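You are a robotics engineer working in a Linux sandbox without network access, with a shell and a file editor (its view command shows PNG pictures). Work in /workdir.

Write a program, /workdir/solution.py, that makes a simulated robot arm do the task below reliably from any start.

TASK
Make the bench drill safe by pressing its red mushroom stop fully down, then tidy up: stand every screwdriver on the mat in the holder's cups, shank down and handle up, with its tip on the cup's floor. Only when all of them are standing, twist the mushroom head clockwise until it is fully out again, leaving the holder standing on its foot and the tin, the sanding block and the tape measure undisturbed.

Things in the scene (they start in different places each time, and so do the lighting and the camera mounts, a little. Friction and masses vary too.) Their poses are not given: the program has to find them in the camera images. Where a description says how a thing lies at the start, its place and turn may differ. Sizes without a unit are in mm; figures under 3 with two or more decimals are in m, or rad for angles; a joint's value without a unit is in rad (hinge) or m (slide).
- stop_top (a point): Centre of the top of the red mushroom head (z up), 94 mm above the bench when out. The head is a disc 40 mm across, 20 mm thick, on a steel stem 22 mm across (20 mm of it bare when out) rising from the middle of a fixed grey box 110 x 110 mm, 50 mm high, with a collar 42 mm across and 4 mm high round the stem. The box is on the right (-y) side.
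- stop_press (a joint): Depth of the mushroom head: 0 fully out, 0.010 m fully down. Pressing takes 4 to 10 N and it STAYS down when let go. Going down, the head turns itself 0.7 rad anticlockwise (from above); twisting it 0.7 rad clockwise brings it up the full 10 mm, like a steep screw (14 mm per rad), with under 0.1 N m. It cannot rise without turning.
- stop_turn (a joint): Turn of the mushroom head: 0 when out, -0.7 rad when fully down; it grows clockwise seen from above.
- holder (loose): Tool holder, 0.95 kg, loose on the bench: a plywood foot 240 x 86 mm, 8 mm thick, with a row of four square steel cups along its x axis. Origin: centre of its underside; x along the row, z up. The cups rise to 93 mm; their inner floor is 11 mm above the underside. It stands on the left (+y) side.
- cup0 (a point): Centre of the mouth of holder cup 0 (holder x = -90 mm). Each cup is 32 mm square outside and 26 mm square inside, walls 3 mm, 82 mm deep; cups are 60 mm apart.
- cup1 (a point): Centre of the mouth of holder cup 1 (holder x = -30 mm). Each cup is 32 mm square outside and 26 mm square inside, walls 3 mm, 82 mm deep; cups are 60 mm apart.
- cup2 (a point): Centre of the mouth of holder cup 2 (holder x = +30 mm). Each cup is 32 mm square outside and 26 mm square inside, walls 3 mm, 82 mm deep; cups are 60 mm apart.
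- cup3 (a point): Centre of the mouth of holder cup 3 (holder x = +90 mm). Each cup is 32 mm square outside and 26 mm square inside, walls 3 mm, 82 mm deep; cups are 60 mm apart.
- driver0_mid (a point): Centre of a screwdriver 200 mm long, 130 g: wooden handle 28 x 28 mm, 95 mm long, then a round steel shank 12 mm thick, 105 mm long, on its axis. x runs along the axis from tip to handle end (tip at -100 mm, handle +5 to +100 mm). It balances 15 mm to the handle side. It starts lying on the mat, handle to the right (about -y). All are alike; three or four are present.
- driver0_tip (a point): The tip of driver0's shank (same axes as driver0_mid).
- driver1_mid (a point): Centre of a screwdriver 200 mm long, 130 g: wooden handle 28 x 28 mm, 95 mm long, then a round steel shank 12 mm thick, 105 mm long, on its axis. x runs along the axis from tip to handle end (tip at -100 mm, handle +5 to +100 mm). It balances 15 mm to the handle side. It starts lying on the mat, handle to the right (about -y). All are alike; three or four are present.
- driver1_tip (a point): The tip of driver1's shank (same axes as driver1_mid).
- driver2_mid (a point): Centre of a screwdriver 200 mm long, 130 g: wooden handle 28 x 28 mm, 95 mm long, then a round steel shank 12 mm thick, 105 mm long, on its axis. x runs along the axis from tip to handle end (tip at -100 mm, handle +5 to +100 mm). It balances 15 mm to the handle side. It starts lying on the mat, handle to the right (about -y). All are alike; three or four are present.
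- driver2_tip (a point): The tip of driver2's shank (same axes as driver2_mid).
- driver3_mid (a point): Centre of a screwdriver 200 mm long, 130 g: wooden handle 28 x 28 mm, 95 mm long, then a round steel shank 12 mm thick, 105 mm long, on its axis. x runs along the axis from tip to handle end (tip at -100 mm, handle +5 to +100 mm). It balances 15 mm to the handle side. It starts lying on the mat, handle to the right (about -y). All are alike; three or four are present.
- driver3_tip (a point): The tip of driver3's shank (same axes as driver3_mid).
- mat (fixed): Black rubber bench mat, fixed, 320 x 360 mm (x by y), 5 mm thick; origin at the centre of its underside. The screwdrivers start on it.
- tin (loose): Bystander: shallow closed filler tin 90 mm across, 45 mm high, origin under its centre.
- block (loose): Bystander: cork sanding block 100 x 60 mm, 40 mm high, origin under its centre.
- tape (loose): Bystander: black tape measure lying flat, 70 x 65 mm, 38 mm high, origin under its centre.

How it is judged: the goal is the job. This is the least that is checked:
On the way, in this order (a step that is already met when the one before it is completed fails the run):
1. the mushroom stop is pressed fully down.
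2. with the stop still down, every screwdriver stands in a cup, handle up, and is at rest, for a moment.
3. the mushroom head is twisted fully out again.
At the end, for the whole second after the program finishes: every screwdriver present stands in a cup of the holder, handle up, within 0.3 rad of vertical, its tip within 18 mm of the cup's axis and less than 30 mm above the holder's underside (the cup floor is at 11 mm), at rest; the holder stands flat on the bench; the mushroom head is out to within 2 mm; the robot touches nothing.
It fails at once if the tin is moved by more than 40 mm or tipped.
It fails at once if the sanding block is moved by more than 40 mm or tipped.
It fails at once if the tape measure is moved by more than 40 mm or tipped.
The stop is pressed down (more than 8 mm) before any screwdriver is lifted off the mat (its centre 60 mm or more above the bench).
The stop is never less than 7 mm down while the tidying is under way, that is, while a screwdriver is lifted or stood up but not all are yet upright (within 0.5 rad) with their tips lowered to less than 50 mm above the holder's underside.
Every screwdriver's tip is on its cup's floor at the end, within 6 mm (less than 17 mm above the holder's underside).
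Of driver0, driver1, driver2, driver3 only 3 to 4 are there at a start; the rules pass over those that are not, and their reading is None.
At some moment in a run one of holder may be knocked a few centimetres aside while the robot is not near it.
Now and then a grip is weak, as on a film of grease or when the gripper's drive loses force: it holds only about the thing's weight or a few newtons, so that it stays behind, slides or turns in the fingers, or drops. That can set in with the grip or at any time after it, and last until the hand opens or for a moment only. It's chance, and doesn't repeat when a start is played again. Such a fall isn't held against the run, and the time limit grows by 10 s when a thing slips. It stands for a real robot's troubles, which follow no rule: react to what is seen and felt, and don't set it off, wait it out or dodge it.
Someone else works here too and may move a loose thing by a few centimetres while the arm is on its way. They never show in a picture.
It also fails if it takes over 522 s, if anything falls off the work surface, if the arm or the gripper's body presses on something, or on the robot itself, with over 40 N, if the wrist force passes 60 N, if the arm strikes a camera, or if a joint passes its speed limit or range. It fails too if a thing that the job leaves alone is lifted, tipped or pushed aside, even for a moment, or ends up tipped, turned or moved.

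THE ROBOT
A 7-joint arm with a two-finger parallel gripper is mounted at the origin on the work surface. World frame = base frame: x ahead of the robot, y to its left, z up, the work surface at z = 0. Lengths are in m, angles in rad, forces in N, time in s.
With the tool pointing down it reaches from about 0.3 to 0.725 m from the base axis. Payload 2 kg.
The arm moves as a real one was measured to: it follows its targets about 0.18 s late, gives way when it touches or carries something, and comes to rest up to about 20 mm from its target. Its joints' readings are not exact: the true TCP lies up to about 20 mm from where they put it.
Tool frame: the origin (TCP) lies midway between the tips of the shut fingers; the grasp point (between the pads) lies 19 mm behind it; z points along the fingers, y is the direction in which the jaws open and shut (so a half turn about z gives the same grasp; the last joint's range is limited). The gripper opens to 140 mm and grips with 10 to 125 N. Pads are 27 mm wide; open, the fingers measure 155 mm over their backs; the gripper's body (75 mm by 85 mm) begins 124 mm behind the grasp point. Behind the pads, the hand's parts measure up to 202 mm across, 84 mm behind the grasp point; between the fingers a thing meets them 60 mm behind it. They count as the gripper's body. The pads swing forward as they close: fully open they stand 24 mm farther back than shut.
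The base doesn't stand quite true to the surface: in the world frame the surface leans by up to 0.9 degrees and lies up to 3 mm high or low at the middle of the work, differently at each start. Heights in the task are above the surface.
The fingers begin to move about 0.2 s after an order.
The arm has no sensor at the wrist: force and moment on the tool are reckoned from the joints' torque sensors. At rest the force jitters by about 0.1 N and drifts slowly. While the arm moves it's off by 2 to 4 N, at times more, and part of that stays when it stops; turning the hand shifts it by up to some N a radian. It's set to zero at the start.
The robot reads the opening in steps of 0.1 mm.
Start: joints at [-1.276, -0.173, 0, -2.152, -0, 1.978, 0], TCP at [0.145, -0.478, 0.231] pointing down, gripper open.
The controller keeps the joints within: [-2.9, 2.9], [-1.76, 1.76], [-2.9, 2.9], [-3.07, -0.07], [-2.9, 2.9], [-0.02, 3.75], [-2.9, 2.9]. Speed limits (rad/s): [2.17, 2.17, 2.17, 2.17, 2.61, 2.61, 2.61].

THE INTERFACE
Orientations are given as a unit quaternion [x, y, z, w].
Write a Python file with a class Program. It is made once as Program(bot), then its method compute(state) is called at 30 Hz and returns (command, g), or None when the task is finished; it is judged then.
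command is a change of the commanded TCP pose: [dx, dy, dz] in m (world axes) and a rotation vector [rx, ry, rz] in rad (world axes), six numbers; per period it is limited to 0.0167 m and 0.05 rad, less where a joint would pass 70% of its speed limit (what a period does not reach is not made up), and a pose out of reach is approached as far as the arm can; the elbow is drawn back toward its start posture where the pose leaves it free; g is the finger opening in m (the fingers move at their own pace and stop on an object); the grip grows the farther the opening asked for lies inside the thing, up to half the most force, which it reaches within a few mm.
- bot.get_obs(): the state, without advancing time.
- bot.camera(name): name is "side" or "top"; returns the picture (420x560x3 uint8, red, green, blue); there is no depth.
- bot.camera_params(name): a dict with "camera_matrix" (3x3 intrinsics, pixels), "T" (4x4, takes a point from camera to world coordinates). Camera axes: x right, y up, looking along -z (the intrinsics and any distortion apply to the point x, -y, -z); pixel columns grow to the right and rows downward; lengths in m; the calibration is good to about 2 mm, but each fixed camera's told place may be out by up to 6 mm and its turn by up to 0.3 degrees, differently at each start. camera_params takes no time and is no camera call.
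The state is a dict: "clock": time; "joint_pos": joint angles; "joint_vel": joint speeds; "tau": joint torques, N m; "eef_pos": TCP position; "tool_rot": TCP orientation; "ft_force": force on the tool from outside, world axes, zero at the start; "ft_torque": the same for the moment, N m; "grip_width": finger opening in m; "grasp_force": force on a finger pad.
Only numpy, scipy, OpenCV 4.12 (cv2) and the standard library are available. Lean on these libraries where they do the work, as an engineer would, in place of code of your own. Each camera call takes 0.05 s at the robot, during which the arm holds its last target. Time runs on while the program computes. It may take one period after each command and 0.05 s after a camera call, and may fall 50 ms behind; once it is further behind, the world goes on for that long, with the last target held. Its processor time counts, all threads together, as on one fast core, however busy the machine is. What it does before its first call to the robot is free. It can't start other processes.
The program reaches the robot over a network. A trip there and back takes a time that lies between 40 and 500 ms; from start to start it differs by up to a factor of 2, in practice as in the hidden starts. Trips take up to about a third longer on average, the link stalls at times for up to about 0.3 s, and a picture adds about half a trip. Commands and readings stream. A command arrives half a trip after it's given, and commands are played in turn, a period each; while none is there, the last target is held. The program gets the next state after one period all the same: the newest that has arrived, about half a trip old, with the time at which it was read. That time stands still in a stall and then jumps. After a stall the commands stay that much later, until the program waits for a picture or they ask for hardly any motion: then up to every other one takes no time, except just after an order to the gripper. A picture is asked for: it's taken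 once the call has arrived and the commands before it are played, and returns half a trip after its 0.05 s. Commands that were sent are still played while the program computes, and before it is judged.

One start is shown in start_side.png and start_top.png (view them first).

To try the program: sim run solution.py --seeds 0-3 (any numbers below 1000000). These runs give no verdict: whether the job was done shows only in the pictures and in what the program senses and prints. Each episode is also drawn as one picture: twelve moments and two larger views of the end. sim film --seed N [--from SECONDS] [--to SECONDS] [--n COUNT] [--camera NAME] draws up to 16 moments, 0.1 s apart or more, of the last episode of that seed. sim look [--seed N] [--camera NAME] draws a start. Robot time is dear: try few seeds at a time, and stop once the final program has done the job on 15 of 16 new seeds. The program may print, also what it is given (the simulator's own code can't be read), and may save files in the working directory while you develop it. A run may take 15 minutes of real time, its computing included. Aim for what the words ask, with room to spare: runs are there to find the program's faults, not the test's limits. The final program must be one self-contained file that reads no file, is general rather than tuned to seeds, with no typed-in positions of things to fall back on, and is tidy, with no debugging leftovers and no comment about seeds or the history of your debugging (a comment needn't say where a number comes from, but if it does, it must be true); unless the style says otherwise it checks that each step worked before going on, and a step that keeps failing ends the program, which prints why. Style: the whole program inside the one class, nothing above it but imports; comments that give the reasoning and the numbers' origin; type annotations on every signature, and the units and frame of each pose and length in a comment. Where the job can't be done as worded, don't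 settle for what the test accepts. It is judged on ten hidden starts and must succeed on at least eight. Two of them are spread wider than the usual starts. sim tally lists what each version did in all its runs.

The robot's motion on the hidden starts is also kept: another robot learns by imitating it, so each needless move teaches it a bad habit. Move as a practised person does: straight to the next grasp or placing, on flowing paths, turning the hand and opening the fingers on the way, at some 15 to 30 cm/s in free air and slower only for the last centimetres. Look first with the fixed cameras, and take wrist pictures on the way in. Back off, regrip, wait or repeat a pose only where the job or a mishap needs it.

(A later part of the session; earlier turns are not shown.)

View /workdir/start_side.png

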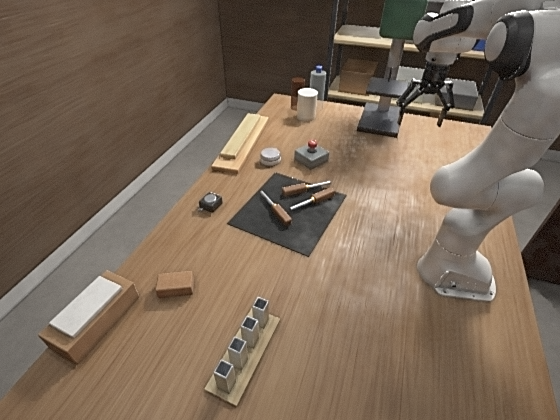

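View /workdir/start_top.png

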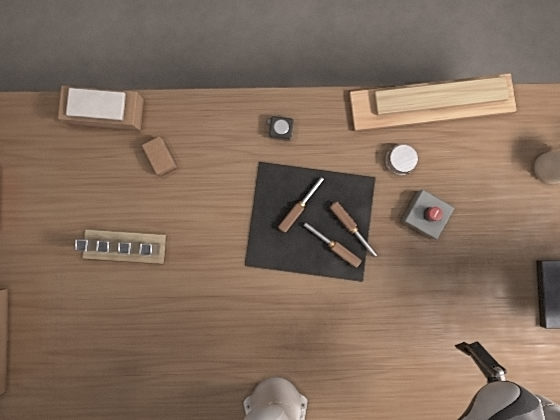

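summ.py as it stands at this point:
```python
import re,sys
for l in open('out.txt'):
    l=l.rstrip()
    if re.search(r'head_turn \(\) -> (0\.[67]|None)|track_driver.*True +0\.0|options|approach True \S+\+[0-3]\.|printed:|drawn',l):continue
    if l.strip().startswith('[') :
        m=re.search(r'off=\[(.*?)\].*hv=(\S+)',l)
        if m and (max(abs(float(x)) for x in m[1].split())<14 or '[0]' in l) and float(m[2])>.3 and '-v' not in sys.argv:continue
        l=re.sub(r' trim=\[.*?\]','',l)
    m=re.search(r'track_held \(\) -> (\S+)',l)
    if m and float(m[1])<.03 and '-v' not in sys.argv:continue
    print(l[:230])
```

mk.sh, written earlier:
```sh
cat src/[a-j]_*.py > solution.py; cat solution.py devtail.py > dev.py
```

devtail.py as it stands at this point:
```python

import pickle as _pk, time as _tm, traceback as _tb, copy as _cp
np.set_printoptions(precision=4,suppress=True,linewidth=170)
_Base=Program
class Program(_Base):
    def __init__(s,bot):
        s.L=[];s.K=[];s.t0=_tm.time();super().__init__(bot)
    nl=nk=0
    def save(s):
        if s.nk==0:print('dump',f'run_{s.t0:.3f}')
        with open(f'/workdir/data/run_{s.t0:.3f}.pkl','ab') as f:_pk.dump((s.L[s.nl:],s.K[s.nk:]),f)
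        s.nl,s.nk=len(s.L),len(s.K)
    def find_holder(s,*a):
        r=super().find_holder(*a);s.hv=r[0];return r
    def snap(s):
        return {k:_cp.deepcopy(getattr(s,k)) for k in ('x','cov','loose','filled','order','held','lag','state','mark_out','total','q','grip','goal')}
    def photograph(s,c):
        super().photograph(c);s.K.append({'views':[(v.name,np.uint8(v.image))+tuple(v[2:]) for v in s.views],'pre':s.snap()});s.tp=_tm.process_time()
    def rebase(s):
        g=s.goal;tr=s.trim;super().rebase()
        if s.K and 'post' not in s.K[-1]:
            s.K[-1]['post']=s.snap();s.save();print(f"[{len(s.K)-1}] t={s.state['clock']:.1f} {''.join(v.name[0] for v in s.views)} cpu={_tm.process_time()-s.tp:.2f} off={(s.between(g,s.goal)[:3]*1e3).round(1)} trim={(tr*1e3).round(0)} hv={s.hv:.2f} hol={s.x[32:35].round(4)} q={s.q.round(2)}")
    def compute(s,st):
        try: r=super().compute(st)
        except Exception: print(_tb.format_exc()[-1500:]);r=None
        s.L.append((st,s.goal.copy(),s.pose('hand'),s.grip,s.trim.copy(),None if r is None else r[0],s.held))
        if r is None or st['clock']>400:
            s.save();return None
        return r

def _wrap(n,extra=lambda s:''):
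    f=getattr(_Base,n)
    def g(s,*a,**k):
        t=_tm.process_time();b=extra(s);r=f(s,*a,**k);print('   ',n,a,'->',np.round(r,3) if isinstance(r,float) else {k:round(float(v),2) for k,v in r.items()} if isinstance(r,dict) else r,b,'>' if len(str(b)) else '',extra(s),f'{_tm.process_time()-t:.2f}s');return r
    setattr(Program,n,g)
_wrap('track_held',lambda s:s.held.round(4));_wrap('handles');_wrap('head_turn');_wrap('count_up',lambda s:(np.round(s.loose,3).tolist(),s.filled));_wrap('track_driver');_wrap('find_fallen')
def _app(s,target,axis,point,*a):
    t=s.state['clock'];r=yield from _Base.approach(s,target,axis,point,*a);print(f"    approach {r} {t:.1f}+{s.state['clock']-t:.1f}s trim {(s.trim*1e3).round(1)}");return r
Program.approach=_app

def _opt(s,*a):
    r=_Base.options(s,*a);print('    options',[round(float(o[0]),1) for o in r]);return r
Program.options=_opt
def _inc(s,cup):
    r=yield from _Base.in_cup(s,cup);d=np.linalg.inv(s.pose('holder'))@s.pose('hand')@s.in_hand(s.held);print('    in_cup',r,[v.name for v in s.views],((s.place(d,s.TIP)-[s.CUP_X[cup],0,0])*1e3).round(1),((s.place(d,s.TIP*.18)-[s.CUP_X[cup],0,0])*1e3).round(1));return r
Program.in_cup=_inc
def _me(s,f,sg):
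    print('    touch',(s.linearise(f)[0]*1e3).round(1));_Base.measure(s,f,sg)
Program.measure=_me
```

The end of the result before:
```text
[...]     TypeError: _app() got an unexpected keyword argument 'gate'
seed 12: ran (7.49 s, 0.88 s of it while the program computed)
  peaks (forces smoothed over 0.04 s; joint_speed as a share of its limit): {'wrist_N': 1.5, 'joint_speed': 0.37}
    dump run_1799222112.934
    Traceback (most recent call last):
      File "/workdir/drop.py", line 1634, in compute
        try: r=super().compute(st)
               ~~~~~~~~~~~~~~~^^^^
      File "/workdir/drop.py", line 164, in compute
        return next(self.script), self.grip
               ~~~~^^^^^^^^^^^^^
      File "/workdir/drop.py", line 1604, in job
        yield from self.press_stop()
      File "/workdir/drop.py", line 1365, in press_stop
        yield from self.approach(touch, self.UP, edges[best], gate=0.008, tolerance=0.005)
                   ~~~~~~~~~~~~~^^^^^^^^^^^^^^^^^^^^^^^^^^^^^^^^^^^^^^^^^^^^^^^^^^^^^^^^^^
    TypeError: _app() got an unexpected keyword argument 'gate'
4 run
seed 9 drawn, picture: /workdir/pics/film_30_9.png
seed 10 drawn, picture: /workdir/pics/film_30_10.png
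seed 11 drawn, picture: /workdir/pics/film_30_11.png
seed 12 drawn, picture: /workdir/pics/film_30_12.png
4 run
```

```bash
cd /workdir && sed -i 's/def _app(s,target,axis,point,\*a):/def _app(s,target,axis,point,*a,**k):/; s/_Base.approach(s,target,axis,point,\*a)/_Base.approach(s,target,axis,point,*a,**k)/' devtail.py; sh mk.sh; cat dev.py droptail.py > drop.py; sim run drop.py --seeds 9-12 > out.txt; python3 summ.py; tail -5 out.txt
```

```text
seed 9: ran (82.66 s, 7.18 s of it while the program computed)
  peaks (forces smoothed over 0.04 s; joint_speed as a share of its limit): {'wrist_N': 22.36, 'joint_speed': 0.41}; upsets: ['holder knocked at 50.2 s']
    dump run_1799222135.145
        touch 1.1
        handles ([],) -> {}    0.01s
        in_cup True ['side'] [-3.9  0.7 11.3] [ 0.   0.3 93.2]
    FORCED 30.125 0.6524428466363363 [0.4558 0.2794 0.2091]
        handles (range(0, 4),) -> {3: 1.31, 0: 0.27, 1: -0.09, 2: -0.4}    0.38s
        find_fallen () -> [(np.float64(0.443892943362395), array([0.3944, 0.3902, 4.6725, 0.014 , 0.    ])), (np.float64(-0.7169608299930891), array([0.217 , 0.0134, 1.8916, 0.075 , 1.239 ])), (np.float64(-0.916217935582002), arra
        count_up () -> False ([[0.435, -0.115, 2.73, 0.019, 0.0], [0.523, -0.03, 2.975, 0.019, 0.0]], [3]) > ([[0.434, -0.119, 2.735, 0.019, 0.0]], [3]) 3.40s
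        handles (range(0, 4),) -> {3: 0.91, 2: -0.34, 1: -0.95, 0: -1.2}    0.20s
        find_fallen () -> [(np.float64(3.3121159076690674), array([0.5771, 0.3084, 1.6875, 0.014 , 0.    ])), (np.float64(3.0073994124929113), array([0.5771, 0.3166, 1.6725, 0.014 , 0.    ])), (np.float64(2.972532401482264), array
        count_up () -> True ([[0.434, -0.119, 2.735, 0.019, 0.0]], [3]) > ([[0.435, -0.12, 2.74, 0.019, 0.0], [0.577, 0.308, 1.687, 0.014, 0.0]], [3]) 3.70s
        track_driver (1,) -> True    1.25s
        handles ([3],) -> {3: 1.33}    0.05s
        in_cup True ['side'] [-3.5  2.2  8.5] [ 0.3  3.  90.4]
    FORCED 65.6167 0.7874010236657505 [0.4023 0.2569 0.2353]
        handles (range(0, 4),) -> {2: 1.73, 1: 0.7, 3: 1.18, 0: 0.23}    0.28s
        find_fallen () -> [(np.float64(-0.23800737410783765), array([ 0.3536,  0.322 ,  1.8629,  0.076 , -0.7062])), (np.float64(-1.3855240320165951), array([ 0.1212, -0.006 ,  4.7175,  0.014 ,  0.    ])), (np.float64(-1.639573014
        count_up () -> True ([[0.435, -0.119, 2.74, 0.019, 0.0]], [3, 2]) > ([], [3, 2, 1]) 4.06s
        handles ([3, 2, 1],) -> {3: 2.74, 2: 1.97, 1: 0.65}    0.08s
        head_turn () -> -0.013    0.00s
    Done: the screwdrivers stand in the holder and the stop is out again.
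seed 10: stopped at 106.95 s: the arm or the gripper's body pressed on something with over 40 N (gripper body/arm wrist3 on holder_c17) (106.95 s, 9.04 s of it while the program computed)
  peaks (forces smoothed over 0.04 s; joint_speed as a share of its limit): {'wrist_N': 27.63, 'joint_speed': 0.43}; upsets: ['holder knocked at 58.1 s']
    dump run_1799222135.222
        touch -1.7
    FORCED 22.875 0.7030345826728711 [0.545  0.2608 0.2231]
    [4] t=26.1 ts cpu=1.16 off=[3.1 3.1 6.7] hv=0.30 hol=[0.4786 0.356  0.4904] q=[-0.01  0.16  0.29 -2.03  1.18  2.11 -2.02]
        handles (range(0, 4),) -> {2: -0.79, 0: -0.93, 1: -1.41, 3: -1.57}    0.14s
        find_fallen () -> [(np.float64(-0.6223024080197016), array([0.4757, 0.3272, 3.4575, 0.014 , 0.    ])), (np.float64(-0.7590283614893755), array([0.5277, 0.3491, 0.5625, 0.014 , 0.    ])), (np.float64(-0.8253476694226265), a
        count_up () -> False ([[0.674, -0.004, 4.53, 0.019, 0.0], [0.439, 0.049, 4.515, 0.019, 0.0], [0.591, -0.052, 1.47, 0.019, 0.0], [0.524, -0.065, 4.602, 0.019, 0.0]], []) > ([[0.674, -0.008, 4.525, 0.019, 0.0], [0.439, 0.042
        handles (range(0, 4),) -> {2: -1.19, 1: -1.39, 0: -1.42, 3: -2.06}    0.13s
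        find_fallen () -> [(np.float64(2.7618132469554744), array([0.5582, 0.3664, 0.405 , 0.014 , 0.    ])), (np.float64(-0.42400425175825757), array([0.5464, 0.3541, 0.495 , 0.014 , 0.    ])), (np.float64(-0.8852754508455594), a
        count_up () -> True ([[0.674, -0.008, 4.525, 0.019, 0.0], [0.439, 0.042, 4.52, 0.019, 0.0], [0.592, -0.054, 1.475, 0.019, 0.0]], []) > ([[0.675, -0.008, 4.53, 0.019, 0.0], [0.44, 0.042, 4.525, 0.019, 0.0], [0.592, -0.053, 
        handles ([],) -> {}    0.02s
        in_cup True ['side'] [-4.1  1.9 10.2] [-1.5  1.6 92.2]
    FORCED 58.6917 0.4507479434636281 [0.5935 0.161  0.1761]
        handles (range(0, 4),) -> {3: 1.97, 1: 0.02, 0: -0.43, 2: -0.6}    0.14s
        find_fallen () -> [(np.float64(4.681576470534006), array([0.5731, 0.2242, 5.4675, 0.014 , 0.    ])), (np.float64(2.741839143137137), array([0.5017, 0.2993, 2.3325, 0.014 , 0.    ])), (np.float64(2.1754897634188333), array(
        count_up () -> True ([[0.44, 0.042, 4.525, 0.019, 0.0], [0.558, 0.366, 0.405, 0.014, 0.0], [0.673, -0.006, 4.53, 0.019, 0.0]], [3]) > ([[0.439, 0.044, 4.53, 0.019, 0.0], [0.562, 0.373, 0.405, 0.014, 0.0], [0.573, 0.224, 5.
        handles ([3],) -> {3: 1.93}    0.03s
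        in_cup True ['top'] [-3.1 -3.5  9.2] [ 0.1 -3.2 91.2]
    [14] t=82.9 ts cpu=0.17 off=[ 0.8 -0.1 -2.1] hv=0.20 hol=[0.4974 0.3999 0.4366] q=[ 0.4   0.45 -0.16 -1.73  0.24  2.07 -2.21]
        handles ([3, 2],) -> {3: 1.97, 2: 1.56}    0.04s
        in_cup True ['top'] [-0.5 -0.4 13.3] [ 2.3 -0.8 95.2]
        track_driver (0,) -> True    0.61s
seed 11: ran (94.78 s, 5.5 s of it while the program computed)
  peaks (forces smoothed over 0.04 s; joint_speed as a share of its limit): {'wrist_N': 20.05, 'joint_speed': 0.5}; upsets: ['holder knocked at 31.8 s']
    dump run_1799222135.073
        touch -2.7
        handles ([],) -> {}    0.01s
        in_cup True ['top'] [-1.5 -1.3 12.6] [ 1.7 -1.  94.5]
    FORCED 29.825 0.6380983963813482 [0.4742 0.2779 0.209 ]
        handles (range(0, 4),) -> {3: 1.26, 2: 0.78, 1: 1.01, 0: 0.59}    0.24s
        count_up () -> True ([[0.575, 0.05, 5.032, 0.019, 0.0], [0.464, -0.093, 1.605, 0.019, 0.0], [0.673, 0.046, 1.875, 0.019, 0.0]], [3]) > ([[0.578, 0.049, 5.032, 0.019, 0.0], [0.467, -0.094, 1.6, 0.019, 0.0]], [3, 1]) 0.29s
        handles ([3, 1],) -> {3: 1.92, 1: 1.0}    0.09s
        in_cup True ['top'] [ 0.2 -3.2 17.8] [ 3.3 -2.1 99.7]
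        track_driver (0,) -> True    1.25s
    FORCED 58.5333 0.6264943445522861 [0.3864 0.1642 0.2045]
        handles (range(0, 4),) -> {2: 2.35, 3: 1.33, 1: 1.31, 0: 0.7}    0.14s
        count_up () -> True ([[0.467, -0.094, 1.6, 0.019, 0.0]], [3, 1, 2]) > ([[0.463, -0.094, 1.6, 0.019, 0.0]], [3, 2, 1]) 0.15s
        track_driver (0,) -> False    1.00s
        handles (range(0, 4),) -> {2: 2.01, 3: 1.91, 1: 0.92, 0: 0.35}    0.14s
        find_fallen () -> [(np.float64(3.041384644806385), array([0.4495, 0.2775, 1.7475, 0.014 , 0.    ])), (np.float64(2.5561136975884438), array([ 0.32  ,  0.3623, -1.6782,  0.0065,  0.015 ])), (np.float64(1.9728422587116559), 
        count_up () -> True ([], [3, 2, 1]) > ([[0.45, 0.278, 1.747, 0.014, 0.0]], [3, 2, 1]) 3.21s
        track_driver (0,) -> True    1.05s
        handles ([2, 1],) -> {2: 1.94, 1: 1.42}    0.06s
        in_cup True ['side'] [-3.5  1.7  9.2] [ 0.3  2.5 91.1]
        handles ([3, 2, 1, 0],) -> {2: 2.97, 0: 2.71, 3: 1.75, 1: 0.73}    0.09s
        head_turn () -> 0.005    0.00s
    Done: the screwdrivers stand in the holder and the stop is out again.
seed 12: ran (96.37 s, 5.57 s of it while the program computed)
  peaks (forces smoothed over 0.04 s; joint_speed as a share of its limit): {'wrist_N': 19.96, 'joint_speed': 0.56}; upsets: ['holder knocked at 11.9 s']
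    dump run_1799222135.050
        touch -2.2
        handles ([],) -> {}    0.01s
        in_cup True ['top'] [ 8.7 -3.5 15.3] [ 3.5 -2.8 97.1]
        track_driver (1,) -> True    1.11s
        track_driver (1,) -> True    1.50s
        handles ([0],) -> {0: 2.4}    0.05s
        in_cup True ['side'] [ 1.9  3.2 11.5] [-2.   2.6 93.4]
    FORCED 59.0167 0.5611938508864591 [0.5701 0.2502 0.1826]
        handles (range(0, 4),) -> {0: 2.88, 1: 1.77, 2: 0.49, 3: -0.13}    0.18s
        find_fallen () -> [(np.float64(4.951223090291023), array([0.5205, 0.2994, 5.2875, 0.014 , 0.    ])), (np.float64(1.2689148435990016), array([0.3939, 0.45  , 1.3462, 0.0885, 0.4552])), (np.float64(-0.38417388622959453), arr
        count_up () -> True ([[0.702, -0.023, 5.032, 0.019, 0.0]], [0, 1]) > ([[0.521, 0.299, 5.288, 0.014, 0.0]], [0, 1]) 2.60s
        handles ([0, 1],) -> {0: 3.41, 1: 2.1}    0.05s
        approach True 75.6+4.7s trim [-0.8 -4.4 -0.2]
        in_cup True ['top'] [ 4.5 -1.8 14.6] [-0.1 -1.9 96.5]
        handles ([0, 1, 2],) -> {1: 3.09, 2: 2.72, 0: 2.31}    0.06s
        head_turn () -> 0.01    0.00s
    Done: the screwdrivers stand in the holder and the stop is out again.
4 run
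seed 9 drawn, picture: /workdir/pics/film_34_9.png
seed 10 drawn, picture: /workdir/pics/film_34_10.png
seed 11 drawn, picture: /workdir/pics/film_34_11.png
seed 12 drawn, picture: /workdir/pics/film_34_12.png
4 run
```

View /workdir/pics/film_34_9.png

View /workdir/pics/film_34_10.png

View /workdir/pics/film_34_11.png

View /workdir/pics/film_34_12.png

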